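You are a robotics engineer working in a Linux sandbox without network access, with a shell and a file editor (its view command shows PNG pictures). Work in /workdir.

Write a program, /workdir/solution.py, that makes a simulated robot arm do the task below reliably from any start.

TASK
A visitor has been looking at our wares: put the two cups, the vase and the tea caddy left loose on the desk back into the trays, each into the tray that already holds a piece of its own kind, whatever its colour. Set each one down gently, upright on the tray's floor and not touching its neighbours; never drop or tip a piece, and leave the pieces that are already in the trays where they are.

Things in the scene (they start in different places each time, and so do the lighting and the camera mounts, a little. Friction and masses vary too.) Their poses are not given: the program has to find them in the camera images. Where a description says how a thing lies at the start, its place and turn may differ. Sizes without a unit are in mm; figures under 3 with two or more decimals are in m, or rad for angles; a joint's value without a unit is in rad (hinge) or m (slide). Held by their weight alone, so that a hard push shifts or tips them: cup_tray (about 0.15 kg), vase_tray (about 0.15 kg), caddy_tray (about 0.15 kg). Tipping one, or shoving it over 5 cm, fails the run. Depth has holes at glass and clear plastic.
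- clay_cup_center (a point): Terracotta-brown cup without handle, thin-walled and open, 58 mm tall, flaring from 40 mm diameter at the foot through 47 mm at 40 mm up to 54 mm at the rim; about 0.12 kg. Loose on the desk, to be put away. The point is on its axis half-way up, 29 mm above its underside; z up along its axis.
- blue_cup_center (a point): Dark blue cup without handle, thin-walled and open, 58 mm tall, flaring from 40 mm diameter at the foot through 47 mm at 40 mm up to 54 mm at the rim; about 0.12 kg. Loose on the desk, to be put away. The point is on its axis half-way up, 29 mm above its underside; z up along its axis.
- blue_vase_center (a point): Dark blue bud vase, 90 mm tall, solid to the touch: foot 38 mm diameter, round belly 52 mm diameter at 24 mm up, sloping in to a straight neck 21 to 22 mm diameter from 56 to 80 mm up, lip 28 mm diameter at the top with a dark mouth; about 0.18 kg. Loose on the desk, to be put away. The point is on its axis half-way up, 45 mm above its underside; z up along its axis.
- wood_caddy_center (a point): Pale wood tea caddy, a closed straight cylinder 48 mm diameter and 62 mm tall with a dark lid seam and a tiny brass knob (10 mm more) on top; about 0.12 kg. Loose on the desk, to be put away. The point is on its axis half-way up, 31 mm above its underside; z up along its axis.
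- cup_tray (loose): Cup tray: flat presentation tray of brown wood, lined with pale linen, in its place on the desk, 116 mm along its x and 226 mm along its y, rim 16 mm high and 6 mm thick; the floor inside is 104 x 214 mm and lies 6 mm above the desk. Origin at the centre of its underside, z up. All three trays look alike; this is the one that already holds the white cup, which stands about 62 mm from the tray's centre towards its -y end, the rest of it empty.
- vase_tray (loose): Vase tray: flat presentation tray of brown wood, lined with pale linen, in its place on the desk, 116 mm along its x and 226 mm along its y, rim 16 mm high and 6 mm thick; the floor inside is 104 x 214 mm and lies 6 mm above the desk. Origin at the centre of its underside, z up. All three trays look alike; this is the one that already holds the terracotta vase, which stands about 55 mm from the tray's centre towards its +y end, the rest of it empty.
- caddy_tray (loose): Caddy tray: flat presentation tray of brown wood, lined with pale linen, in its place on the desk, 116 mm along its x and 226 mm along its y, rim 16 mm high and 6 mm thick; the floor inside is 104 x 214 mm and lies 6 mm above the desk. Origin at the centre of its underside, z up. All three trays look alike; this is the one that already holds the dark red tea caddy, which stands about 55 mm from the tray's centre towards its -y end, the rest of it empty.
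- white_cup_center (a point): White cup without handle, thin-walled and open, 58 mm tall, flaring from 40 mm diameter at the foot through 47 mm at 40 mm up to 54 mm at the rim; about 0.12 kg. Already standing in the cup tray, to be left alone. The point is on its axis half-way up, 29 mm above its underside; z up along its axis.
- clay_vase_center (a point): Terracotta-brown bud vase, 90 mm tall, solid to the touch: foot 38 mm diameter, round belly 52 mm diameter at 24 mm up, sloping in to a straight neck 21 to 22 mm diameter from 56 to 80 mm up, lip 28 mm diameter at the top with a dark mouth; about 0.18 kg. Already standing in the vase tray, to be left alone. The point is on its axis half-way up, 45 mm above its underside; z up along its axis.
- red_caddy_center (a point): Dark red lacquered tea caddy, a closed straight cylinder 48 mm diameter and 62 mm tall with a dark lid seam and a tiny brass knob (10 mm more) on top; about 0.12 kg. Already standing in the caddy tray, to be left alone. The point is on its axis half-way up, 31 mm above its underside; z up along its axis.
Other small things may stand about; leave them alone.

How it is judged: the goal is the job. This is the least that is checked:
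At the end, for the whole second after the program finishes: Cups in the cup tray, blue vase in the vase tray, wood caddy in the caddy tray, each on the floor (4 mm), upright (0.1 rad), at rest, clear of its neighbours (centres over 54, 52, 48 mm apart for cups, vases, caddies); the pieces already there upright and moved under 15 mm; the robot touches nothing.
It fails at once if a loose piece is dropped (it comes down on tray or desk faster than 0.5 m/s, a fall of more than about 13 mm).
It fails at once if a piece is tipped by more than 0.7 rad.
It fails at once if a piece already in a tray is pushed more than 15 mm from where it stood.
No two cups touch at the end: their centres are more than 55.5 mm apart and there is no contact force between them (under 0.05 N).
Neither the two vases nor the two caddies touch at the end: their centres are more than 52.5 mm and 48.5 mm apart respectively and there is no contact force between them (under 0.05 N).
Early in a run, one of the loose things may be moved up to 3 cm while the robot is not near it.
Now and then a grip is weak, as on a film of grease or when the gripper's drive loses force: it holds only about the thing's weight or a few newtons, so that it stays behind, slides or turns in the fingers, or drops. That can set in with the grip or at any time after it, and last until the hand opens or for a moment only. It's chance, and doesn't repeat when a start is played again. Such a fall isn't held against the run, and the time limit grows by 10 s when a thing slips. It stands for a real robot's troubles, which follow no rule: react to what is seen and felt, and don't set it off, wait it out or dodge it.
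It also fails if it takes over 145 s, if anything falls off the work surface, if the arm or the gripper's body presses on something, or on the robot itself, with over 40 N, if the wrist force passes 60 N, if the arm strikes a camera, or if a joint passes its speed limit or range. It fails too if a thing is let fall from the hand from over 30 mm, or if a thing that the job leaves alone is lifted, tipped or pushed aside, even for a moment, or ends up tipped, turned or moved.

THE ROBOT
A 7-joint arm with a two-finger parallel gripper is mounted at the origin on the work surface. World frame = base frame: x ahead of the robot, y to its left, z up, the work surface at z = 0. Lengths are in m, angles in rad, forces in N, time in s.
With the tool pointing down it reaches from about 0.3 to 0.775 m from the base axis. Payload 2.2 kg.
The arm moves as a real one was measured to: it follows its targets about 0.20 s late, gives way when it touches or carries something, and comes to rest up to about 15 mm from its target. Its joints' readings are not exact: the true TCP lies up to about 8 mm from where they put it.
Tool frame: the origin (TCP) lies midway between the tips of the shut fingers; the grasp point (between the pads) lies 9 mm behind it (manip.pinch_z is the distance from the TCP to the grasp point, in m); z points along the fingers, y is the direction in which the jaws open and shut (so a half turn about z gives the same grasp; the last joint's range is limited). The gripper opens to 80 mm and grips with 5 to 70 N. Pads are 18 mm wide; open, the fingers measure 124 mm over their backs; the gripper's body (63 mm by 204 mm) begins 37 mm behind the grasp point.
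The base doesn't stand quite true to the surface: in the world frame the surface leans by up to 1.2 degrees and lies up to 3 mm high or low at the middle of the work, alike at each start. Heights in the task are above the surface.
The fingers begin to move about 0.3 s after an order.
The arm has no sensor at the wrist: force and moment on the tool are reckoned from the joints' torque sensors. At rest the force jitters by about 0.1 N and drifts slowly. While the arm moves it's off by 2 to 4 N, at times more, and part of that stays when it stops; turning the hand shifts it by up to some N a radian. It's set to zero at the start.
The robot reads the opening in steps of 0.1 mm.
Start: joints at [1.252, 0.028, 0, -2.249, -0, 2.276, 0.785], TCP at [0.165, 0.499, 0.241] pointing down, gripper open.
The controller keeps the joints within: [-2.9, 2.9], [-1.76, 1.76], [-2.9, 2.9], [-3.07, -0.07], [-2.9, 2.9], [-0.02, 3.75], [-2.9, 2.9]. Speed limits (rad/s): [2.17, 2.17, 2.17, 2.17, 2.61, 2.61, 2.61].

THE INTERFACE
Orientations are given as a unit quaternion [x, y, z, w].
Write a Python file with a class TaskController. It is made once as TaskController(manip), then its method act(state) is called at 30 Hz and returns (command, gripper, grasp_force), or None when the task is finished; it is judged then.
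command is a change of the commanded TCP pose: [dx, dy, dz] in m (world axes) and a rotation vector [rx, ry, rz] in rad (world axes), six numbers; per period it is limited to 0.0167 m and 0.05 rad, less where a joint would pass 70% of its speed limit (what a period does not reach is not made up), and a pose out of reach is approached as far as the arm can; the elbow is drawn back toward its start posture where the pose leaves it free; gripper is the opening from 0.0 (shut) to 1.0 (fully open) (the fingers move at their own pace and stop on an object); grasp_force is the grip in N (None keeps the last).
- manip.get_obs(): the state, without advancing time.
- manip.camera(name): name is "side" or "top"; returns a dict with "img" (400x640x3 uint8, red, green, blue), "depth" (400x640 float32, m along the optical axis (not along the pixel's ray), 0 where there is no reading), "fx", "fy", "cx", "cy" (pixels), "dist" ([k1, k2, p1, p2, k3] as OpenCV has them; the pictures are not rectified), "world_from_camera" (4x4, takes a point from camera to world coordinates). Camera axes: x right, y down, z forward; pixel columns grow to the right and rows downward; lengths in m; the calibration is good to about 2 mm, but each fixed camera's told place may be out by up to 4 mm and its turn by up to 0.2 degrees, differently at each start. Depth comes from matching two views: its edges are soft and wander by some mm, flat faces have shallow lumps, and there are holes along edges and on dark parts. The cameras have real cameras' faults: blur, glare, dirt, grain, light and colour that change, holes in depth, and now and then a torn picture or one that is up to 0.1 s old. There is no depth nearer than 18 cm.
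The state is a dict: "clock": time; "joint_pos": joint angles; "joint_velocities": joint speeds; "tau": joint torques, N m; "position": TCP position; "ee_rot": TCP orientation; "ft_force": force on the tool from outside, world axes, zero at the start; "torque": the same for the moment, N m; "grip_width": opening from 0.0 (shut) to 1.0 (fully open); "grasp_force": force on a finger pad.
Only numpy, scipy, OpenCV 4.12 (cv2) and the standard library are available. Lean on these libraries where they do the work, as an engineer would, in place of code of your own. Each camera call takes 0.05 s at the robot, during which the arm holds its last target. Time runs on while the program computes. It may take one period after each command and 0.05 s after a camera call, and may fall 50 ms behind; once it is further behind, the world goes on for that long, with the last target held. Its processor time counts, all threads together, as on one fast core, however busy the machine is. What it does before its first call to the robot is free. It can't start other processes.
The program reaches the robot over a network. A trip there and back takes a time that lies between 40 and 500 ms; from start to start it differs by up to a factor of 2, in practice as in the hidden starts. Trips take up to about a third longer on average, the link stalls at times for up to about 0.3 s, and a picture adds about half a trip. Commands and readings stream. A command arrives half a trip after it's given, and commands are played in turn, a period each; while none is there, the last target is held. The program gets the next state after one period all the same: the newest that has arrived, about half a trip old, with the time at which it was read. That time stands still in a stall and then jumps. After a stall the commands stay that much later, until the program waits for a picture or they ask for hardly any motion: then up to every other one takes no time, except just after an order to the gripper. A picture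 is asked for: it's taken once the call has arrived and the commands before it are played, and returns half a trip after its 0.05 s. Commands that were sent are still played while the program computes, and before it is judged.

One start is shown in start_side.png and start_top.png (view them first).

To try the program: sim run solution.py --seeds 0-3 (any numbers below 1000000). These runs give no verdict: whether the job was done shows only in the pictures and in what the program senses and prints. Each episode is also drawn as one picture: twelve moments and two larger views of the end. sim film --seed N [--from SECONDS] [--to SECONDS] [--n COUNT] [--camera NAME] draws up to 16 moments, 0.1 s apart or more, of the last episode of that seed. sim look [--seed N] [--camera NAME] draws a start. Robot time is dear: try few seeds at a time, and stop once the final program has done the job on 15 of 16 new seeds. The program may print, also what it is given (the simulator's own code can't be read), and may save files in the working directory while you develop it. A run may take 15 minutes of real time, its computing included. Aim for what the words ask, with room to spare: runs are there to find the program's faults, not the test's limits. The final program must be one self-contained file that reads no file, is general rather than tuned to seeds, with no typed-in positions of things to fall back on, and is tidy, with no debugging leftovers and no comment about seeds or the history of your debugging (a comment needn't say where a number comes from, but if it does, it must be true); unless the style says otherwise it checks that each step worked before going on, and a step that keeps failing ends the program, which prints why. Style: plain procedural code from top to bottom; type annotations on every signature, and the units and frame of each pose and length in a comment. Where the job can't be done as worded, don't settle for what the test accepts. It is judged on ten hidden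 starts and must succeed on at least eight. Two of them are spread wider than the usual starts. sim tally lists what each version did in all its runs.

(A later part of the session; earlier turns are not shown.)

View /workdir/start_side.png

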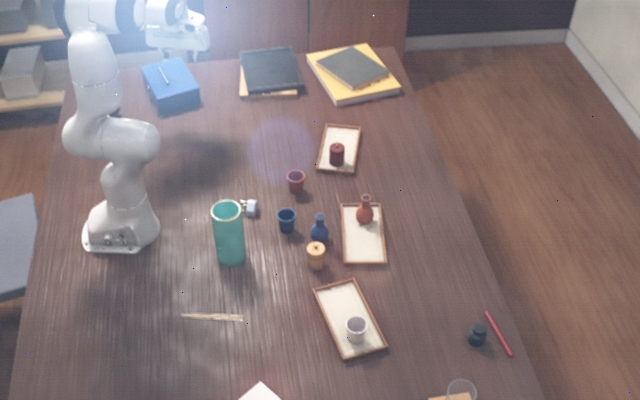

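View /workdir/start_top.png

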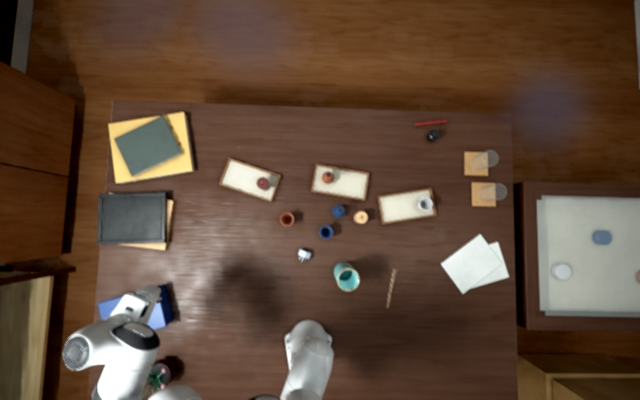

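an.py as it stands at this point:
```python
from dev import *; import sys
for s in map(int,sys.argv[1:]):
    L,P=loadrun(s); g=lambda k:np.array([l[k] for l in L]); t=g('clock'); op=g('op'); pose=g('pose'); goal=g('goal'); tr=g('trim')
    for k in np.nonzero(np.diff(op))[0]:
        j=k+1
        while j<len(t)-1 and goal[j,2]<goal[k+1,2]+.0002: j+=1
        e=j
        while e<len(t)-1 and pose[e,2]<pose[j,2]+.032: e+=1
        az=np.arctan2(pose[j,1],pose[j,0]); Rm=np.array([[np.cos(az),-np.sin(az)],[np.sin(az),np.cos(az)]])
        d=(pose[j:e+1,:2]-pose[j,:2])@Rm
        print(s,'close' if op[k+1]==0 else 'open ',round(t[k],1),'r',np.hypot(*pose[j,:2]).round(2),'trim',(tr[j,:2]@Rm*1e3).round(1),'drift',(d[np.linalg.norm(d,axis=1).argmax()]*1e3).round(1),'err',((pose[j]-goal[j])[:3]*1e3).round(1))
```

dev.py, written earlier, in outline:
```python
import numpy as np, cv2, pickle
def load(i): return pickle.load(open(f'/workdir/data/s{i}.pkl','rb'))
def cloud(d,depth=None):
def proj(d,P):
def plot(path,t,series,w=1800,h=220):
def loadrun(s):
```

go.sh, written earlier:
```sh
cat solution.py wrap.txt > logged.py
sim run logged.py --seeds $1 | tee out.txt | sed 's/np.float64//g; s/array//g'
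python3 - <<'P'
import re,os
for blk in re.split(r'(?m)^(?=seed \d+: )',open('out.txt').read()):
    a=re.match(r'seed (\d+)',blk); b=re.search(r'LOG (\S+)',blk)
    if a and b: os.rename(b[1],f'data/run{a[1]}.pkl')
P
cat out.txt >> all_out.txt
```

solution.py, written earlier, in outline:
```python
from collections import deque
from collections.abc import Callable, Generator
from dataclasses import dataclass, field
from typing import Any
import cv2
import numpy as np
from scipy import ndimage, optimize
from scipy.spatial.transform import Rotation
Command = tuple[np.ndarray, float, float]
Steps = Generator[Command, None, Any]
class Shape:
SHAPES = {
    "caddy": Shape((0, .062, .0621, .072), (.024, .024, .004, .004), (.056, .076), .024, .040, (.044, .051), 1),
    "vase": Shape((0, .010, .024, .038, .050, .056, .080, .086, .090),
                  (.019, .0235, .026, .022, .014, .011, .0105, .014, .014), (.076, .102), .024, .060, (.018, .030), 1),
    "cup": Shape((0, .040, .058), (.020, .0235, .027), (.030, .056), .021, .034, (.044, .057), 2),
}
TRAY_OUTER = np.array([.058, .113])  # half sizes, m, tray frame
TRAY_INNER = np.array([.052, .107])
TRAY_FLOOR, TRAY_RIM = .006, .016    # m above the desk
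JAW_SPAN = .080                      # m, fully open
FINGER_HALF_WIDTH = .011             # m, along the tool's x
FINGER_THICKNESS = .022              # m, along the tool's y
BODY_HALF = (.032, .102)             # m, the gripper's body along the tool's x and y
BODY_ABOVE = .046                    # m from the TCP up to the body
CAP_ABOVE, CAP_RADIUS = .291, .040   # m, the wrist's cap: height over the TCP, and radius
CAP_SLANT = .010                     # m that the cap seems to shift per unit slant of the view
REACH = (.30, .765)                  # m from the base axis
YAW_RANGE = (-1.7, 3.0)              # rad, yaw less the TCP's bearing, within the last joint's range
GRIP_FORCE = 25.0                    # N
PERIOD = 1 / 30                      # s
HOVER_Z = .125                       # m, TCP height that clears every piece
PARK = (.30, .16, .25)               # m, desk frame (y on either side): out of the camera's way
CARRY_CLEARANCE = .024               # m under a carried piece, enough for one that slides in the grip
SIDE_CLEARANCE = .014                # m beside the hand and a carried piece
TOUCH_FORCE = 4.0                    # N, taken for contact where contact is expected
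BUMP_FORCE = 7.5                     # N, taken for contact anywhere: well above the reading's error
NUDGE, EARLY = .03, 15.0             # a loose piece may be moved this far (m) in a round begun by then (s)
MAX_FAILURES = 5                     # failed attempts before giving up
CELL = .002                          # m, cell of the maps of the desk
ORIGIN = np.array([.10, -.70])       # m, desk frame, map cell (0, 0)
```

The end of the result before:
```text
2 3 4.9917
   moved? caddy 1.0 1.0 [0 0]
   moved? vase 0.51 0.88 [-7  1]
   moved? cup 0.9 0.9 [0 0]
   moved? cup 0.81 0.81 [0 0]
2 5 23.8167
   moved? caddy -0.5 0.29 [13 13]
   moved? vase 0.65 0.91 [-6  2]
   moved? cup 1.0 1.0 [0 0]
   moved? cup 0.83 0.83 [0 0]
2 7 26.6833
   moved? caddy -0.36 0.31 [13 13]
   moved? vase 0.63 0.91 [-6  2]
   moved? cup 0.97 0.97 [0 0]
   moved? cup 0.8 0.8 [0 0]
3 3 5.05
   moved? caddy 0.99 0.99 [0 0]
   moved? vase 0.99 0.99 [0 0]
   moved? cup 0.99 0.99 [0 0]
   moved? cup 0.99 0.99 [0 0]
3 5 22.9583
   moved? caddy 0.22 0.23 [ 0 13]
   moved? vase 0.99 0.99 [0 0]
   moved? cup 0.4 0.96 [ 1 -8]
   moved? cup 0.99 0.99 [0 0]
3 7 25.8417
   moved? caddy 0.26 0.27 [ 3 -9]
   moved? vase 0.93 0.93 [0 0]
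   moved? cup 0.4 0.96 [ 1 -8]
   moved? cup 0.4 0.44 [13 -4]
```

```bash
cd /workdir; bash go.sh 4-9 | cut -c1-190; python3 an.py 4 5
```

```text
seed 4: ran (93.27 s, 1.74 s of it while the program computed)
  peaks (forces smoothed over 0.04 s; joint_speed as a share of its limit): {'wrist_N': 4.43, 'joint_speed': 0.56}
  printed:
    scene 0.0 [('caddy', [0.4285, 0.2156], 0.0), ('vase', [0.4799, 0.1549], 0.0), ('cup', [0.5567, -0.2058], 0.0), ('cup', [0.4714, -0.0772], 0.0)]
    Piece(kind='cup', xy=([ 0.55667882, -0.20580597]), base=0.0) slot [0.6397 0.1217 0.04  ] yaws 1.23 1.21 room 0.075 0.032 z 0.122
    offset [-0.0046  0.0018 -0.0022]
       moved? cup 0.42 0.83 [-4 -4]
       moved? cup 0.36 0.82 [-4 -4]
    cup: a cup has moved since the last look
    scene 9.3 [('caddy', [0.4285, 0.2163], 0.0), ('vase', [0.4789, 0.154], 0.0), ('cup', [0.471, -0.0779], 0.0), ('cup', [0.5483, -0.1876], 0.0)]
    Piece(kind='cup', xy=([ 0.47095816, -0.07790257]), base=0.0) slot [0.6397 0.1217 0.04  ] yaws -0.1 1.13 room 0.06 0.032 z 0.122
    offset [-0.0072  0.0025 -0.    ]
       moved? cup 0.91 0.91 [0 0]
    grip cup 0.0478 24.7 19.2083
    offset [-0.0069 -0.0001  0.0004]
    touch [0.0006 0.0007 0.0019 0.    ] goal -0.0072 F 4.3 27.1
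    scene 30.5 [('caddy', [0.4279, 0.2166], 0.0), ('vase', [0.4799, 0.155], 0.0), ('cup', [0.6404, 0.1229], 0.006), ('cup', [0.5477, -0.1882], 0.0)]
    Piece(kind='caddy', xy=([0.42785938, 0.21662185]), base=0.0) slot [ 0.5142 -0.3393  0.046 ] yaws -0.51 -0.6 room 0.03 0.028 z 0.112
    offset [-0.0043 -0.0017  0.0013]
       moved? caddy 0.87 0.87 [0 0]
       moved? vase 0.85 0.85 [0 0]
    grip caddy 0.0472 24.9 38.6167
    offset [-0.0071  0.0053 -0.001 ]
    touch [-0.0001 -0.0004  0.002   0.0124] goal -0.0037 F 4.4 47.175
    scene 50.4 [('caddy', [0.5141, -0.3338], 0.006), ('vase', [0.4801, 0.1535], 0.0), ('cup', [0.6415, 0.1221], 0.006), ('cup', [0.5475, -0.188], 0.0)]
    Piece(kind='vase', xy=([0.48014185, 0.15348557]), base=0.0) slot [0.5163 0.3429 0.066 ] yaws -0.03 0.17 room 0.098 0.031 z 0.1
    offset [-0.0067 -0.0008  0.0016]
       moved? vase 0.79 0.79 [0 0]
    grip vase 0.0209 24.9 58.8
    offset [-0.0029  0.0013  0.0001]
    touch [ 0.0001  0.0003  0.0012 -0.0025] goal -0.0107 F 4.1 64.925
    scene 68.2 [('caddy', [0.5143, -0.3344], 0.006), ('vase', [0.5156, 0.3386], 0.006), ('cup', [0.6408, 0.1228], 0.006), ('cup', [0.5475, -0.1878], 0.0)]
    Piece(kind='cup', xy=([ 0.54753539, -0.18776648]), base=0.0) slot [0.6256 0.1882 0.04  ] yaws -0.03 -1.17 room 0.042 0.028 z 0.122
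    offset [-0.0089  0.0045 -0.0013]
       moved? cup 0.82 0.82 [0 0]
    grip cup 0.0475 24.4 79.0167
    offset [-0.0053 -0.0001 -0.0014]
    touch [-0.0004  0.0004  0.0016 -0.0007] goal -0.0042 F 8.4 86.975
    scene 90.8 [('caddy', [0.5136, -0.3349], 0.006), ('vase', [0.5153, 0.3391], 0.006), ('cup', [0.641, 0.1226], 0.006), ('cup', [0.6213, 0.1895], 0.006)]
    Done: every piece is seen standing in its tray.
    LOG /workdir/data/r_22990.pkl 90.775
seed 5: ran (108.2 s, 2.27 s of it while the program computed)
  peaks (forces smoothed over 0.04 s; joint_speed as a share of its limit): {'wrist_N': 8.04, 'joint_speed': 0.58}
  printed:
    scene 0.0 [('caddy', [0.3898, -0.1487], 0.0), ('vase', [0.4036, 0.2367], 0.0), ('cup', [0.6084, -0.2478], 0.0), ('cup', [0.4457, 0.1476], 0.0)]
    Piece(kind='caddy', xy=([ 0.38976341, -0.1487262 ]), base=0.0) slot [0.5896 0.3766 0.046 ] yaws 1.22 1.19 room 0.125 0.064 z 0.142
    offset [-0.0061  0.001   0.0011]
       moved? caddy 1.0 1.0 [0 0]
    grip caddy 0.0474 24.9 12.7
    caddy: it slipped out of the fingers
    scene 15.6 [('caddy', [0.3878, -0.1464], 0.0), ('vase', [0.4039, 0.2369], 0.0), ('cup', [0.6278, -0.2615], 0.0), ('cup', [0.4448, 0.1463], 0.0)]
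    Piece(kind='caddy', xy=([ 0.38780596, -0.14636372]), base=0.0) slot [0.5896 0.3766 0.046 ] yaws 0.02 0.47 room 0.099 0.031 z 0.132
    offset [-0.0072  0.0013  0.0007]
       moved? caddy 0.99 0.99 [0 0]
    grip caddy 0.0472 24.9 23.2083
    caddy: it slipped out of the fingers
    scene 25.6 [('caddy', [0.3874, -0.1423], 0.0), ('vase', [0.4036, 0.2361], 0.0), ('cup', [0.4453, 0.1471], 0.0), ('cup', [0.6277, -0.2617], 0.0)]
    Piece(kind='caddy', xy=([ 0.38744822, -0.14232501]), base=0.0) slot [0.5896 0.3766 0.046 ] yaws 0.03 0.47 room 0.095 0.031 z 0.132
    offset [-0.0087  0.0018  0.0014]
       moved? caddy 0.99 0.99 [0 0]
    grip caddy 0.0472 25.0 33.2083
    offset [-0.0013 -0.0011 -0.0007]
    touch [0.0006 0.0004 0.0024 0.0002] goal -0.0052 F 4.3 42.6417
    scene 46.0 [('caddy', [0.5895, 0.3719], 0.006), ('vase', [0.4028, 0.2366], 0.0), ('cup', [0.6279, -0.2627], 0.0), ('cup', [0.4456, 0.1474], 0.0)]
    Piece(kind='vase', xy=([0.40276696, 0.23656417]), base=0.0) slot [ 0.5488 -0.0257  0.066 ] yaws -0.29 -0.31 room 0.03 0.032 z 0.142
    offset [-0.004  -0.0024  0.0006]
       moved? vase 0.99 0.99 [0 0]
       moved? cup 0.84 0.84 [0 0]
    grip vase 0.0209 24.9 54.2917
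    offset [-0.0048 -0.0014  0.0005]
    touch [ 0.0015  0.0004  0.0033 -0.006 ] goal -0.0122 F 9.1 63.0333
    scene 66.3 [('caddy', [0.5898, 0.3711], 0.006), ('vase', [0.5494, -0.0224], 0.006), ('cup', [0.628, -0.2624], 0.0), ('cup', [0.4442, 0.1467], 0.0)]
    Piece(kind='cup', xy=([ 0.62798817, -0.26235316]), base=0.0) slot [ 0.4654 -0.3323  0.04  ] yaws -0.02 -1.04 room 0.13 0.028 z 0.074
    offset [-0.0041 -0.0011  0.0002]
       moved? cup 0.99 0.99 [0 0]
    grip cup 0.0474 24.4 75.05
    offset [-0.0102  0.      0.0004]
    touch [ 0.0007 -0.0007  0.0003  0.    ] goal -0.0082 F 5.1 81.3667
    scene 84.7 [('caddy', [0.5897, 0.3725], 0.006), ('vase', [0.5502, -0.0228], 0.006), ('cup', [0.4446, 0.1472], 0.0), ('cup', [0.4685, -0.3273], 0.006)]
    Piece(kind='cup', xy=([0.44458639, 0.14719447]), base=0.0) slot [ 0.5104 -0.2742  0.04  ] yaws -0.02 0.69 room 0.09 0.028 z 0.122
    offset [-0.0044 -0.0025  0.002 ]
       moved? cup 0.98 0.98 [0 0]
    grip cup 0.0489 24.4 92.9
    offset [-0.0078 -0.002   0.0001]
    touch [ 0.0015  0.0008  0.003  -0.0005] goal -0.0117 F 9.0 102.3083
    scene 105.5 [('caddy', [0.5897, 0.3724], 0.006), ('vase', [0.551, -0.0233], 0.006), ('cup', [0.5129, -0.2677], 0.006), ('cup', [0.4689, -0.3269], 0.006)]
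    Done: every piece is seen standing in its tray.
    LOG /workdir/data/r_22988.pkl 105.475
seed 6: ran (88.22 s, 1.64 s of it while the program computed)
  peaks (forces smoothed over 0.04 s; joint_speed as a share of its limit): {'wrist_N': 4.1, 'joint_speed': 0.57}
  printed:
    scene 0.0 [('caddy', [0.4478, -0.0494], 0.0), ('vase', [0.5403, -0.2477], 0.0), ('cup', [0.4852, 0.2405], 0.0), ('cup', [0.5433, 0.1634], 0.0)]
    Piece(kind='caddy', xy=([ 0.44783546, -0.04936563]), base=0.0) slot [0.5475 0.4604 0.046 ] yaws 1.07 1.24 room 0.058 0.06 z 0.08
    offset [-0.005   0.0013  0.0008]
       moved? caddy 0.99 0.99 [0 0]
    grip caddy 0.0474 24.9 12.3583
    offset [-0.0041  0.0011 -0.0009]
    touch [-0.0016 -0.0014  0.0016 -0.0002] goal -0.0057 F 5.7 20.5583
    scene 24.1 [('caddy', [0.5475, 0.459], 0.006), ('vase', [0.5407, -0.2481], 0.0), ('cup', [0.4855, 0.2415], 0.0), ('cup', [0.5271, 0.1555], 0.0)]
    Piece(kind='vase', xy=([ 0.54072117, -0.24814074]), base=0.0) slot [ 0.5857 -0.0737  0.066 ] yaws 0.03 0.01 room 1.0 0.029 z 0.1
    offset [-0.0081  0.0011  0.001 ]
       moved? vase 0.94 0.94 [0 0]
    grip vase 0.0209 24.9 32.5917
    offset [-0.0081  0.0034  0.002 ]
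    touch [ 0.     -0.0002  0.0018 -0.0065] goal -0.0057 F 13.6 38.6583
    scene 42.0 [('caddy', [0.5469, 0.4584], 0.006), ('vase', [0.5867, -0.0763], 0.006), ('cup', [0.5263, 0.156], 0.0), ('cup', [0.4841, 0.2414], 0.0)]
    Piece(kind='cup', xy=([0.52631271, 0.15595629]), base=0.0) slot [ 0.5047 -0.4184  0.04  ] yaws -0.37 -1.03 room 0.033 0.028 z 0.074
    offset [-0.0043 -0.0012  0.0012]
       moved? cup 0.95 0.95 [0 0]
       moved? cup 0.95 0.95 [0 0]
    grip cup 0.0478 24.3 52.6583
    offset [-0.0085 -0.0004  0.0006]
    touch [-0.0005  0.0003 -0.0073  0.0005] goal -0.0137 F 5.4 61.0917
    scene 64.6 [('caddy', [0.546, 0.4578], 0.006), ('vase', [0.5861, -0.0765], 0.006), ('cup', [0.5071, -0.4156], 0.006), ('cup', [0.4842, 0.2401], 0.0)]
    Piece(kind='cup', xy=([0.48423171, 0.24007146]), base=0.0) slot [ 0.5427 -0.3578  0.04  ] yaws -0.04 0.84 room 0.042 0.029 z 0.122
    offset [-0.0055 -0.0014  0.0008]
       moved? cup 0.98 0.98 [0 0]
    grip cup 0.0474 24.4 73.4917
    offset [-0.0045 -0.0007  0.0007]
    touch [ 0.0001  0.0003  0.001  -0.0013] goal -0.0042 F 5.6 82.3583
    scene 85.7 [('caddy', [0.5466, 0.4582], 0.006), ('vase', [0.587, -0.0768], 0.006), ('cup', [0.5449, -0.3549], 0.006), ('cup', [0.5078, -0.4155], 0.006)]
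    Done: every piece is seen standing in its tray.
    LOG /workdir/data/r_22991.pkl 85.6917
seed 7: ran (85.53 s, 1.68 s of it while the program computed)
  peaks (forces smoothed over 0.04 s; joint_speed as a share of its limit): {'wrist_N': 4.12, 'joint_speed': 0.61}
  printed:
    scene 0.0 [('caddy', [0.4022, 0.2801], 0.0), ('vase', [0.4328, 0.0316], 0.0), ('cup', [0.5091, -0.2634], 0.0), ('cup', [0.4331, -0.0451], 0.0)]
    Piece(kind='caddy', xy=([0.40219953, 0.28005745]), base=0.0) slot [0.5752 0.0623 0.046 ] yaws 1.23 0.97 room 1.0 0.06 z 0.08
    offset [-0.0045 -0.0032  0.0006]
       moved? caddy 0.43 0.96 [-2  7]
       moved? caddy 0.43 0.95 [-2  7]
    caddy: a caddy has moved since the last look
    scene 6.9 [('caddy', [0.4246, 0.2857], 0.0), ('vase', [0.433, 0.0317], 0.0), ('cup', [0.5095, -0.2639], 0.0), ('cup', [0.4334, -0.0454], 0.0)]
    Piece(kind='caddy', xy=([0.42459322, 0.28571777]), base=0.0) slot [0.5752 0.0623 0.046 ] yaws 0.01 0.81 room 0.074 0.059 z 0.08
    offset [-0.0043 -0.0039 -0.0001]
       moved? caddy 0.99 0.99 [0 0]
    grip caddy 0.0472 24.9 14.975
    offset [-0.0048 -0.0026  0.0001]
    touch [-0.0002  0.0003  0.0022  0.0009] goal -0.0047 F 6.3 21.45
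    scene 24.7 [('caddy', [0.5767, 0.0642], 0.006), ('vase', [0.4328, 0.0319], 0.0), ('cup', [0.5092, -0.2641], 0.0), ('cup', [0.4327, -0.0456], 0.0)]
    Piece(kind='vase', xy=([0.43283365, 0.03189799]), base=0.0) slot [0.5408 0.3396 0.066 ] yaws 1.01 1.02 room 0.028 0.057 z 0.1
    offset [-0.0063 -0.0028  0.0015]
       moved? vase 1.0 1.0 [0 0]
       moved? cup 1.0 1.0 [0 0]
    grip vase 0.0209 25.0 33.2583
    offset [-0.0043 -0.004  -0.0016]
    touch [0.0002 0.0012 0.0028 0.0041] goal -0.0087 F 5.5 39.875
    scene 43.2 [('caddy', [0.5775, 0.0628], 0.006), ('vase', [0.5388, 0.3327], 0.006), ('cup', [0.5086, -0.2633], 0.0), ('cup', [0.4322, -0.0458], 0.0)]
    Piece(kind='cup', xy=([ 0.50858093, -0.26329366]), base=0.0) slot [ 0.4127 -0.4073  0.04  ] yaws -0.02 -1.2 room 1.0 0.029 z 0.074
    offset [-0.0064 -0.0003  0.0006]
       moved? cup 0.99 0.99 [0 0]
    grip cup 0.0482 24.3 54.875
    offset [-0.0055  0.0013  0.0004]
    touch [ 0.0001 -0.0003 -0.0077 -0.0001] goal -0.0142 F -0.1 61.325
    scene 64.9 [('caddy', [0.5777, 0.0641], 0.006), ('vase', [0.5383, 0.3335], 0.006), ('cup', [0.418, -0.4014], 0.006), ('cup', [0.4333, -0.0449], 0.0)]
    Piece(kind='cup', xy=([ 0.43329359, -0.04487862]), base=0.0) slot [ 0.461  -0.3474  0.04  ] yaws 0.04 0.61 room 0.069 0.028 z 0.074
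    offset [-0.0083  0.0017  0.0021]
       moved? cup 1.0 1.0 [0 0]
    grip cup 0.0475 24.4 73.0833
    offset [-0.0058  0.0016  0.0006]
    touch [-0.0007  0.0002  0.0018  0.0022] goal -0.0062 F 5.8 79.6083
    scene 82.8 [('caddy', [0.5761, 0.0629], 0.006), ('vase', [0.5381, 0.3339], 0.006), ('cup', [0.4182, -0.4005], 0.006), ('cup', [0.4644, -0.3459], 0.006)]
    Done: every piece is seen standing in its tray.
    LOG /workdir/data/r_22989.pkl 82.8083
seed 8: ran (94.05 s, 2.04 s of it while the program computed)
  peaks (forces smoothed over 0.04 s; joint_speed as a share of its limit): {'wrist_N': 6.14, 'joint_speed': 0.58}
  printed:
    scene 0.0 [('caddy', [0.5288, -0.1067], 0.0), ('vase', [0.4494, -0.0111], 0.0), ('cup', [0.4351, 0.1447], 0.0), ('cup', [0.5341, -0.2173], 0.0)]
    Piece(kind='caddy', xy=([ 0.52882647, -0.10667275]), base=0.0) slot [0.5883 0.4044 0.046 ] yaws 1.7 1.7 room 0.059 0.068 z 0.09
    offset [-0.007  -0.0038  0.0022]
       moved? caddy 1.0 1.0 [0 0]
       moved? vase 0.69 0.69 [1 0]
       moved? cup 0.24 0.98 [-2  6]
       moved? cup 0.24 0.99 [-2  6]
    caddy: a cup has moved since the last look
    scene 8.2 [('caddy', [0.5293, -0.1071], 0.0), ('vase', [0.4488, -0.0111], 0.0), ('cup', [0.5507, -0.2131], 0.0), ('cup', [0.4355, 0.1437], 0.0)]
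    Piece(kind='caddy', xy=([ 0.52930319, -0.10713254]), base=0.0) slot [0.5883 0.4044 0.046 ] yaws -0.94 0.82 room 0.06 0.061 z 0.08
    offset [-0.0072 -0.0027  0.0019]
       moved? caddy 0.99 0.99 [0 0]
       moved? vase 0.57 0.57 [ 1 -1]
       moved? cup 1.0 1.0 [0 0]
    grip caddy 0.0472 24.9 16.3
    offset [-0.0027 -0.002   0.0007]
    touch [-0.0032 -0.0024  0.0021 -0.0005] goal -0.0117 F 4.1 25.0167
    scene 28.5 [('caddy', [0.5818, 0.4001], 0.006), ('vase', [0.4497, -0.0113], 0.0), ('cup', [0.5507, -0.2128], 0.0), ('cup', [0.435, 0.1442], 0.0)]
    Piece(kind='vase', xy=([ 0.44969247, -0.0113393 ]), base=0.0) slot [ 0.4031 -0.3573  0.066 ] yaws 0.03 0.05 room 0.067 0.033 z 0.1
    offset [-0.0079 -0.0022  0.0025]
       moved? vase 0.91 0.91 [1 0]
    grip vase 0.0212 20.9 39.4417
    offset [-0.007  -0.0003  0.0007]
    touch [-0.0015  0.0017 -0.0002 -0.0001] goal -0.0132 F 4.3 48.4583
    scene 51.6 [('caddy', [0.5819, 0.4], 0.006), ('vase', [0.4053, -0.3553], 0.006), ('cup', [0.5502, -0.2131], 0.0), ('cup', [0.4352, 0.1451], 0.0)]
    Piece(kind='cup', xy=([ 0.55019705, -0.21310719]), base=0.0) slot [0.6921 0.0118 0.04  ] yaws 0.01 1.04 room 0.089 0.029 z 0.086
    offset [-0.0052 -0.0022  0.0017]
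       moved? cup 0.88 0.88 [1 0]
    grip cup 0.0476 24.4 60.4917
    offset [-0.0059 -0.0034  0.0013]
    touch [-0.0001  0.0001  0.0013 -0.    ] goal -0.0047 F 4.5 67.7417
    scene 71.4 [('caddy', [0.5816, 0.3991], 0.006), ('vase', [0.4049, -0.3555], 0.006), ('cup', [0.694, 0.0114], 0.006), ('cup', [0.4345, 0.1436], 0.0)]
    Piece(kind='cup', xy=([0.43453461, 0.14363802]), base=0.0) slot [0.6485 0.0685 0.04  ] yaws -0.02 -0.47 room 0.07 0.029 z 0.074
    offset [-0.0059 -0.0047  0.0017]
       moved? cup 0.99 0.99 [0 0]
    grip cup 0.0475 24.4 80.425
    offset [-0.0064 -0.0046  0.0007]
    touch [ 0.0015 -0.0001  0.0007  0.001 ] goal -0.0142 F 4.2 87.175
    scene 91.3 [('caddy', [0.5816, 0.4006], 0.006), ('vase', [0.4051, -0.3552], 0.006), ('cup', [0.6483, 0.0696], 0.006), ('cup', [0.6937, 0.0115], 0.006)]
    Done: every piece is seen standing in its tray.
    LOG /workdir/data/r_1445.pkl 91.3417
seed 9: ran (89.23 s, 1.55 s of it while the program computed)
  peaks (forces smoothed over 0.04 s; joint_speed as a share of its limit): {'wrist_N': 4.9, 'joint_speed': 0.57}
  printed:
    scene 0.0 [('caddy', [0.4628, 0.0987], 0.0), ('vase', [0.5296, -0.1927], 0.0), ('cup', [0.5146, -0.0026], 0.0), ('cup', [0.4994, 0.1677], 0.0)]
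    Piece(kind='vase', xy=([ 0.52956406, -0.19272917]), base=0.0) slot [0.4328 0.2812 0.066 ] yaws 1.23 1.28 room 0.137 0.059 z 0.146
    offset [0.0017 0.0022 0.001 ]
       moved? vase 1.0 1.0 [0 0]
    grip vase 0.021 22.8 13.1
    offset [ 0.0022 -0.0007  0.0024]
    touch [-0.0003 -0.0008  0.0014  0.0039] goal -0.0042 F 11.5 21.8333
    scene 25.3 [('caddy', [0.4634, 0.0985], 0.0), ('vase', [0.4298, 0.2755], 0.006), ('cup', [0.5138, -0.0021], 0.0), ('cup', [0.4856, 0.1877], 0.0)]
    Piece(kind='caddy', xy=([0.46340774, 0.09848506]), base=0.0) slot [0.6888 0.0664 0.046 ] yaws 0.99 0.96 room 0.031 0.058 z 0.08
    offset [0.0011 0.0003 0.0021]
       moved? caddy 0.99 0.99 [0 0]
       moved? cup 0.95 0.95 [0 0]
       moved? cup 0.97 0.97 [0 0]
    grip caddy 0.0472 24.9 34.225
    offset [-0.0005  0.0017  0.0011]
    touch [-0.0001  0.0001  0.0016  0.0017] goal -0.0062 F 5.2 40.5
    scene 44.4 [('caddy', [0.6863, 0.0646], 0.006), ('vase', [0.4295, 0.2749], 0.006), ('cup', [0.5144, -0.0022], 0.0), ('cup', [0.4865, 0.1879], 0.0)]
    Piece(kind='cup', xy=([ 0.51436348, -0.00219062]), base=0.0) slot [ 0.4516 -0.422   0.04  ] yaws -0.02 -0.53 room 0.102 0.028 z 0.074
    offset [-0.0016  0.003   0.0041]
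       moved? cup 0.99 0.99 [0 0]
    grip cup 0.0464 24.4 54.6583
    offset [-0.0012  0.0045  0.0011]
    touch [-0.0004 -0.      0.      0.0072] goal -0.0062 F 9.4 61.825
    scene 65.2 [('caddy', [0.6863, 0.0634], 0.006), ('vase', [0.4298, 0.2758], 0.006), ('cup', [0.4519, -0.4187], 0.006), ('cup', [0.4854, 0.1878], 0.0)]
    Piece(kind='cup', xy=([0.48543531, 0.18781147]), base=0.0) slot [ 0.4717 -0.3533  0.04  ] yaws -0.29 1.02 room 0.033 0.028 z 0.074
    offset [-0.0001 -0.0001  0.0029]
       moved? vase 0.97 0.97 [0 0]
       moved? cup 0.99 0.99 [0 0]
    grip cup 0.0469 24.4 74.825
    offset [-0.0025  0.0018  0.0021]
    touch [-0.0003 -0.0006  0.0021  0.0007] goal -0.0112 F 4.2 83.175
    scene 86.4 [('caddy', [0.687, 0.0646], 0.006), ('vase', [0.4298, 0.2762], 0.006), ('cup', [0.4516, -0.4187], 0.006), ('cup', [0.4735, -0.3508], 0.006)]
    Done: every piece is seen standing in its tray.
    LOG /workdir/data/r_1530.pkl 86.4417
seed 4 drawn, picture: /workdir/pics/film_23_4.png
seed 5 drawn, picture: /workdir/pics/film_23_5.png
seed 6 drawn, picture: /workdir/pics/film_23_6.png
seed 7 drawn, picture: /workdir/pics/film_23_7.png
seed 8 drawn, picture: /workdir/pics/film_23_8.png
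seed 9 drawn, picture: /workdir/pics/film_23_9.png
6 run
4 close 18.2 r 0.48 trim [-2.4  0.7] drift [3.4 1.4] err [ 0.7 -0.3  0. ]
4 open  27.1 r 0.65 trim [-3.3 -0.3] drift [ 4.2 -0.9] err [1.8 0.4 2.2]
4 close 37.3 r 0.48 trim [-2.5 -0.1] drift [ 3.1 -0.6] err [1.2 0.2 1.1]
4 open  47.2 r 0.62 trim [-3.1  1.1] drift [4.4 3.8] err [ 0.8 -1.2  1.9]
4 close 57.6 r 0.5 trim [-1.6 -0.7] drift [ 6.2 -1.8] err [-1.   0.2  0.9]
4 open  64.9 r 0.62 trim [-3. -1.] drift [ 2.4 -3.3] err [2.1 1.8 3.4]
4 close 78.0 r 0.58 trim [-2.5  0.6] drift [3.9 2.7] err [ 1.1 -0.6 -0.2]
4 open  87.0 r 0.65 trim [-3.1 -0.3] drift [ 4.9 -1.1] err [1.1 1.2 2.6]
5 close 11.7 r 0.42 trim [-2.2  0.2] drift [4.  1.2] err [ 0.6  0.1 -0.3]
5 open  14.1 r 0.42 trim [-2.9 -1.1] drift [-16.8 -10.5] err [  6.4  -0.4 -13.3]
5 close 22.2 r 0.42 trim [-2.5  0.2] drift [ 2.9 -0. ] err [ 1.  -0.5  1.6]
5 open  24.6 r 0.42 trim [-2.6  0.5] drift [-14.   -7.5] err [  6.2  -2.1 -13.2]
5 close 32.2 r 0.41 trim [-2.5  0.3] drift [2.3 0.1] err [1.2 0.  1.7]
5 open  42.6 r 0.7 trim [-3.7 -0.6] drift [ 5.6 -1.2] err [1.7 1.2 2.3]
5 close 53.1 r 0.47 trim [-1.3  0.5] drift [5.3 1. ] err [0.7 0.7 2. ]
5 open  63.0 r 0.55 trim [-1.9  0.9] drift [4.7 2.3] err [2.1 1.1 2. ]
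5 close 74.1 r 0.68 trim [-2.3  2. ] drift [6.  5.9] err [ 0.5 -0.3  0.2]
5 open  81.4 r 0.57 trim [-3.3  2. ] drift [1.4 7. ] err [ 2.4 -1.9  2.4]
5 close 91.9 r 0.47 trim [-1.4  0.1] drift [6.  0.5] err [1.3 0.5 1.6]
5 open  102.3 r 0.58 trim [-2.4  2.1] drift [5.4 6.4] err [ 1.5 -0.4  1.9]
```

```bash
cd /workdir; cat > pl.py <<'E'
from dev import *; import sys
ims=[]
for a in sys.argv[1:]:
    s,t0,t1=map(float,a.split(':')); L,P=loadrun(int(s)); L=[l for l in L if t0<=l['clock']<=t1]; g=lambda k:np.array([l[k] for l in L]); t=g('clock')
    w=g('grip_width')*80; m=np.median(w[g('grasp_force')>1])
    plot('pics/p.png',t,[(a+' z',np.c_[g('goal')[:,2],g('pose')[:,2]]),('F',g('ft_force')),('w',np.clip(w,m-5,m+8)),('gf',g('grasp_force'))],w=900,h=150); ims.append(cv2.imread('pics/p.png'))
if len(ims)%2: ims.append(ims[-1]*0)
cv2.imwrite('pics/p.png',np.vstack([np.hstack(ims[i:i+2]) for i in range(0,len(ims),2)]))
E
python3 pl.py 5:11:15 6:51:63 7:51:63 8:36:50 5:91:104 4:76:89
```

View /workdir/pics/p.png

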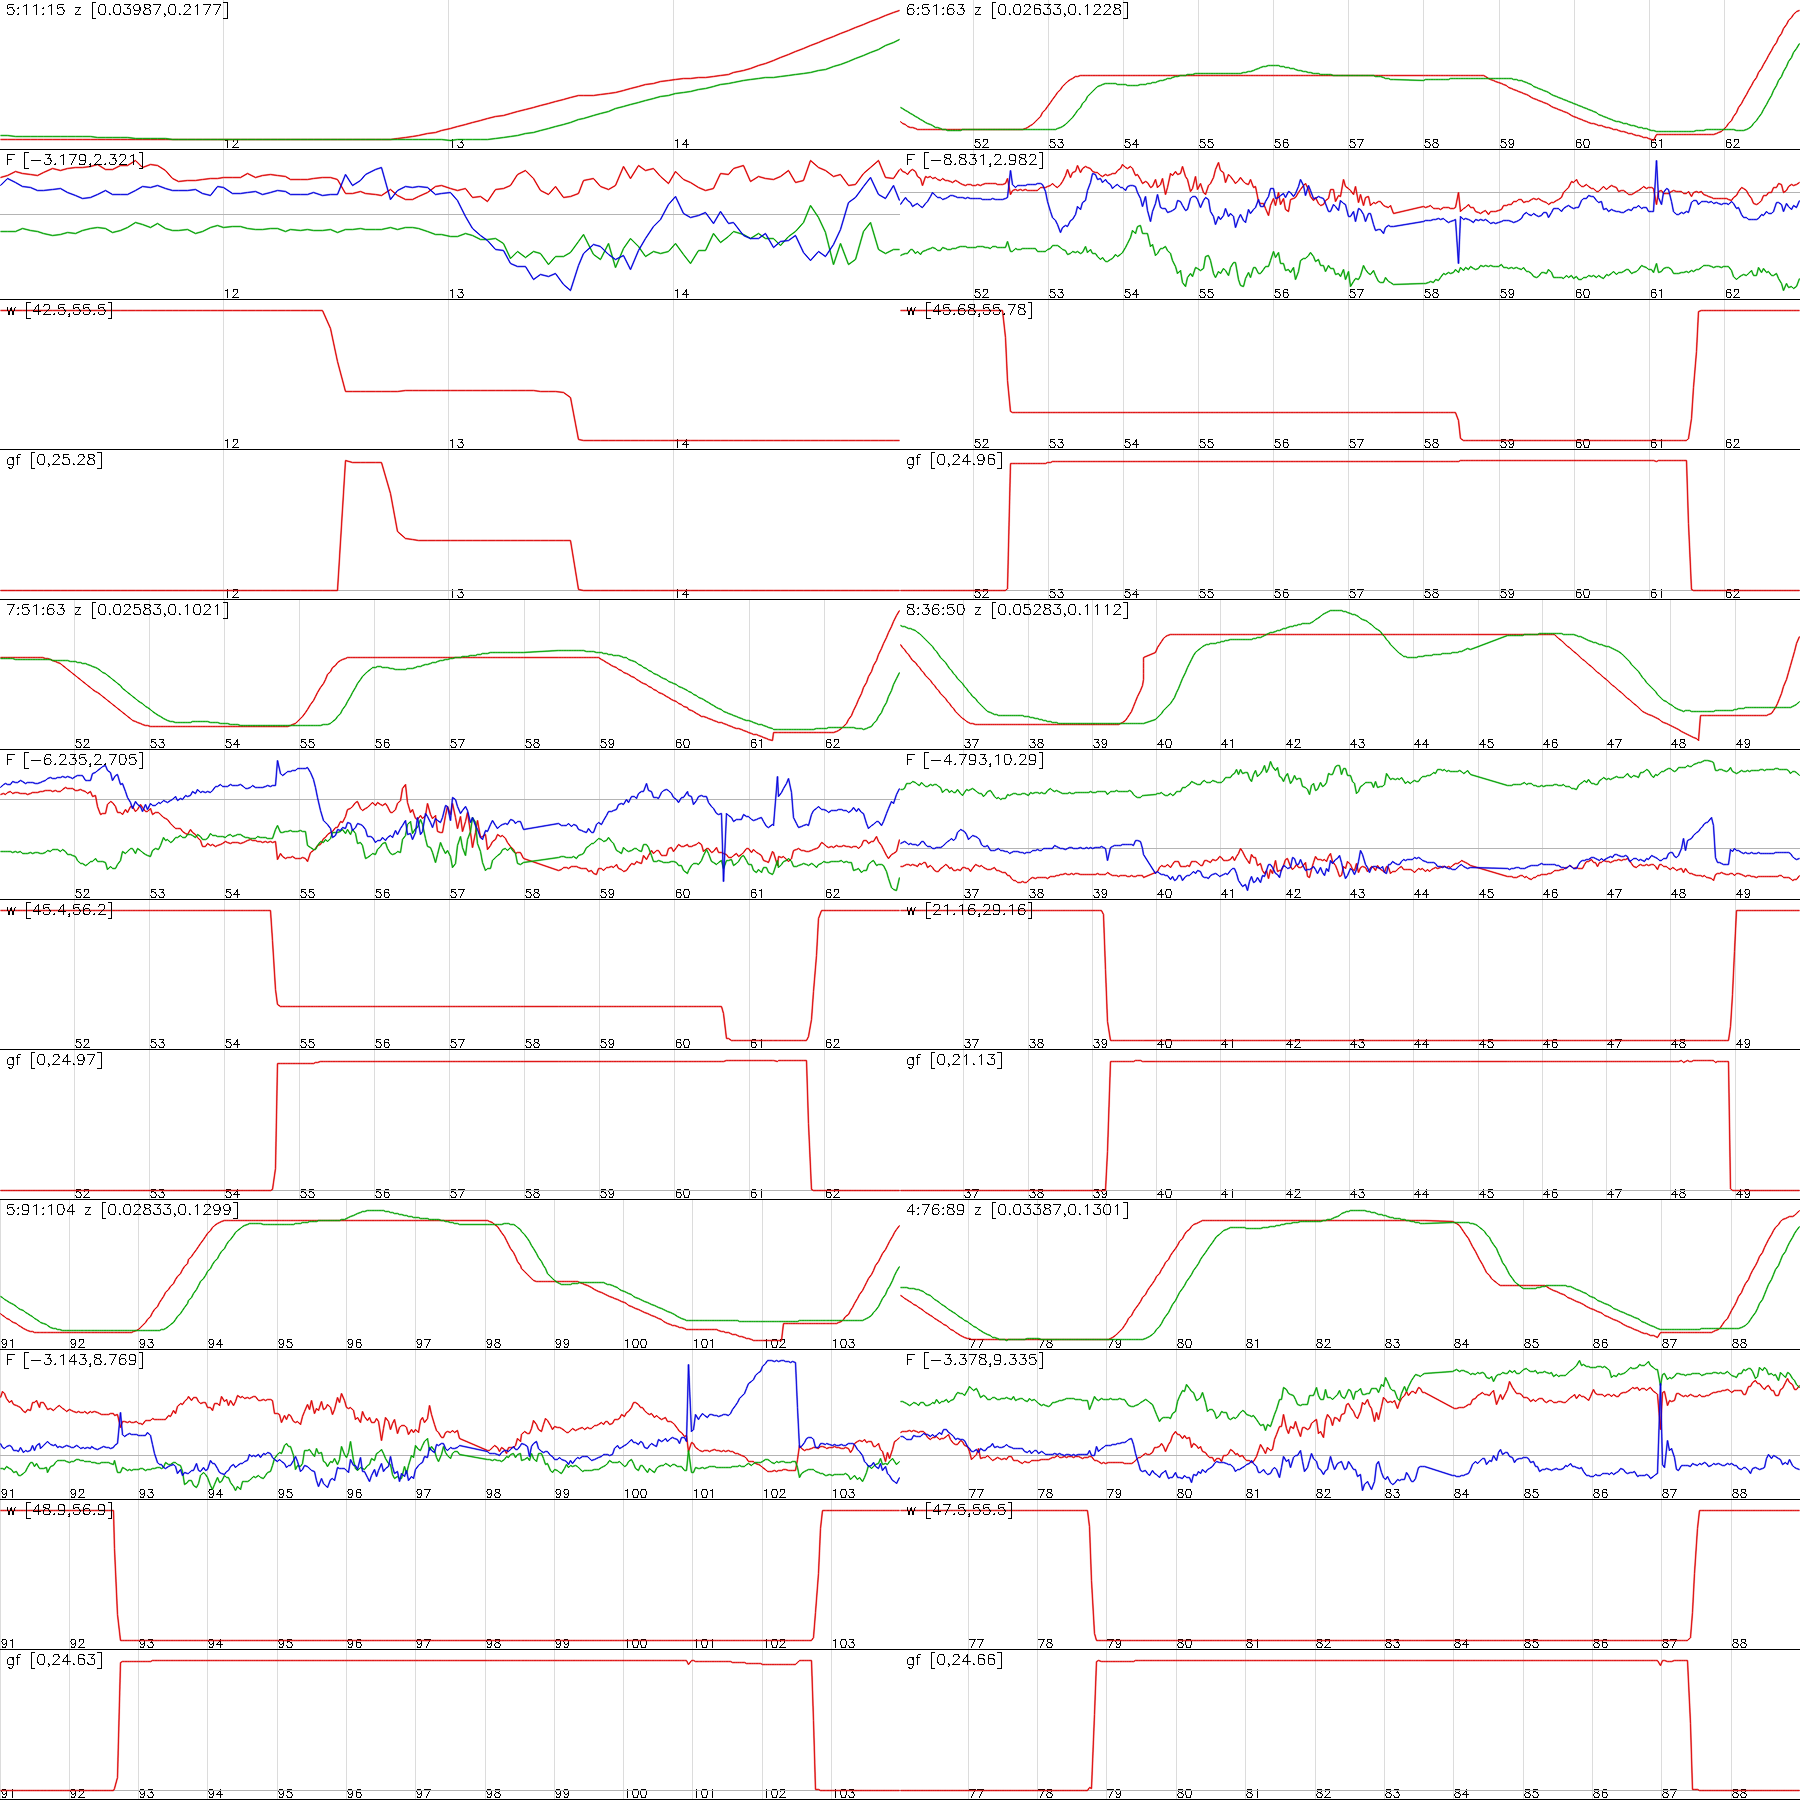

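```bash
cd /workdir; cat > cal.py <<'E'
from dev import *; import solution as S, sys, re
from scipy.spatial.transform import Rotation as R
txt=open('all_out.txt').read()
A=[];Y=[];raw=[]
for s in map(int,sys.argv[1:]):
    blk=[b for b in re.split(r'(?m)^(?=seed \d+: )',txt) if b.startswith(f'seed {s}: ')][-1]
    sc=[(float(a),eval(b)) for a,b in re.findall(r'scene (\S+) (\[.*\])',blk)]
    L,P=loadrun(s); g=lambda k:np.array([l[k] for l in L]); t=g('clock'); op=g('op'); pose=g('pose'); off=g('off'); goal=g('goal'); gw=g('grip_width')
    tops=[d for d in P if d['name']=='top']
    class M:
        k=0
        def camera(s,n):
            if n=='side': return None
            s.k+=1; return tops[s.k%5]
    m=M(); cam=S.set_up_camera(m); first=S.survey(S.Robot(m,{},cam,None,None))
    ks=np.nonzero(np.diff(op))[0]; mins=[]
    for a,b in zip(ks[::2],ks[1::2]):
        if gw[b]<.2: continue
        a2=a+np.argmax(gw[a:]<.9); b2=b+np.argmax(gw[b:]>gw[b]+.02)
        pre=[x for x in sc if x[0]<t[a]][-1][1]; post=[x for x in sc if x[0]>t[b]][0][1]
        near=lambda l,p:min(l,key=lambda x:np.linalg.norm(np.array(x[1])-p))
        k,c1,_=near(pre,pose[a2,:2]); c2=np.array(near(post,pose[b2,:2])[1])
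        ua=S.turn(pose[a2,3])[:,0]; ub,jb=S.turn(pose[b2,3]).T
        def basis(p):
            r=p[:2]/np.linalg.norm(p[:2]); return np.c_[r,[-r[1],r[0]],(p[:2]-cam.eye[:2])/.8]
        res=c2-pose[b2,:2]-ub*(ua@(np.array(c1)-pose[a2,:2]))
        B=basis(pose[b2])-np.outer(ub,ua)@basis(pose[a2])
        A+=[jb@B,ub@B]; Y+=[jb@res,ub@res]
        oth=[(x[0],np.array(x[1]),x[2]) for x in pre if x[1]!=c1]+[(q.resident.kind,q.resident.xy,.006) for q in first.trays.values()]
        cl=1
        for kk,xy,base in oth:
            low=pose[a:b,2]-S.SHAPES[k].grip_z<base+S.SHAPES[kk].heights[-1]
            cl=min(cl,(np.linalg.norm(pose[a:b,:2]-xy,axis=1)[low]).min()-max(S.SHAPES[k].radii)-max(S.SHAPES[kk].radii))
        from scipy.spatial import cKDTree
        dev=cKDTree(np.vstack([goal[a:b,:2][:-1]+f*np.diff(goal[a:b,:2],axis=0) for f in (0,.25,.5,.75)])).query(pose[a:b,:2])[0].max()
        mins.append((k,round(cl*1e3),round(dev*1e3)))
    print(s,mins)
A=np.array(A);Y=np.array(Y); c=np.linalg.lstsq(A,Y,rcond=None)[0]
print('params',c*1e3,'+-',np.sqrt(np.diag(np.linalg.inv(A.T@A)))*np.std(Y-A@c)*1e3,'rms',np.sqrt((Y.reshape(-1,2)**2).mean(0))*1e3,np.std((Y-A@c).reshape(-1,2),0)*1e3, abs(Y).max())
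E
python3 cal.py 4 5 6 7 8 9
```

```text
4 [('cup', 14, 13), ('caddy', 5, 11), ('vase', 49, 10), ('cup', 12, 14)]
5 [('caddy', 49, 12), ('vase', 41, 13), ('cup', 12, 9), ('cup', 13, 10)]
6 [('caddy', 47, 11), ('vase', 49, 7), ('cup', 14, 10), ('cup', 14, 11)]
7 [('caddy', 53, 13), ('vase', 24, 10), ('cup', 17, 11), ('cup', 15, 8)]
8 [('caddy', 16, 15), ('vase', 23, 11), ('cup', 16, 14), ('cup', 18, 11)]
9 [('vase', 59, 13), ('caddy', 38, 5), ('cup', 20, 12), ('cup', 14, 9)]
params [ 0.9763  1.7192 -8.6961] +- [0.709  0.398  1.2938] rms [2.9943 3.7167] [1.8616 2.2138] 0.009748058835443916
```

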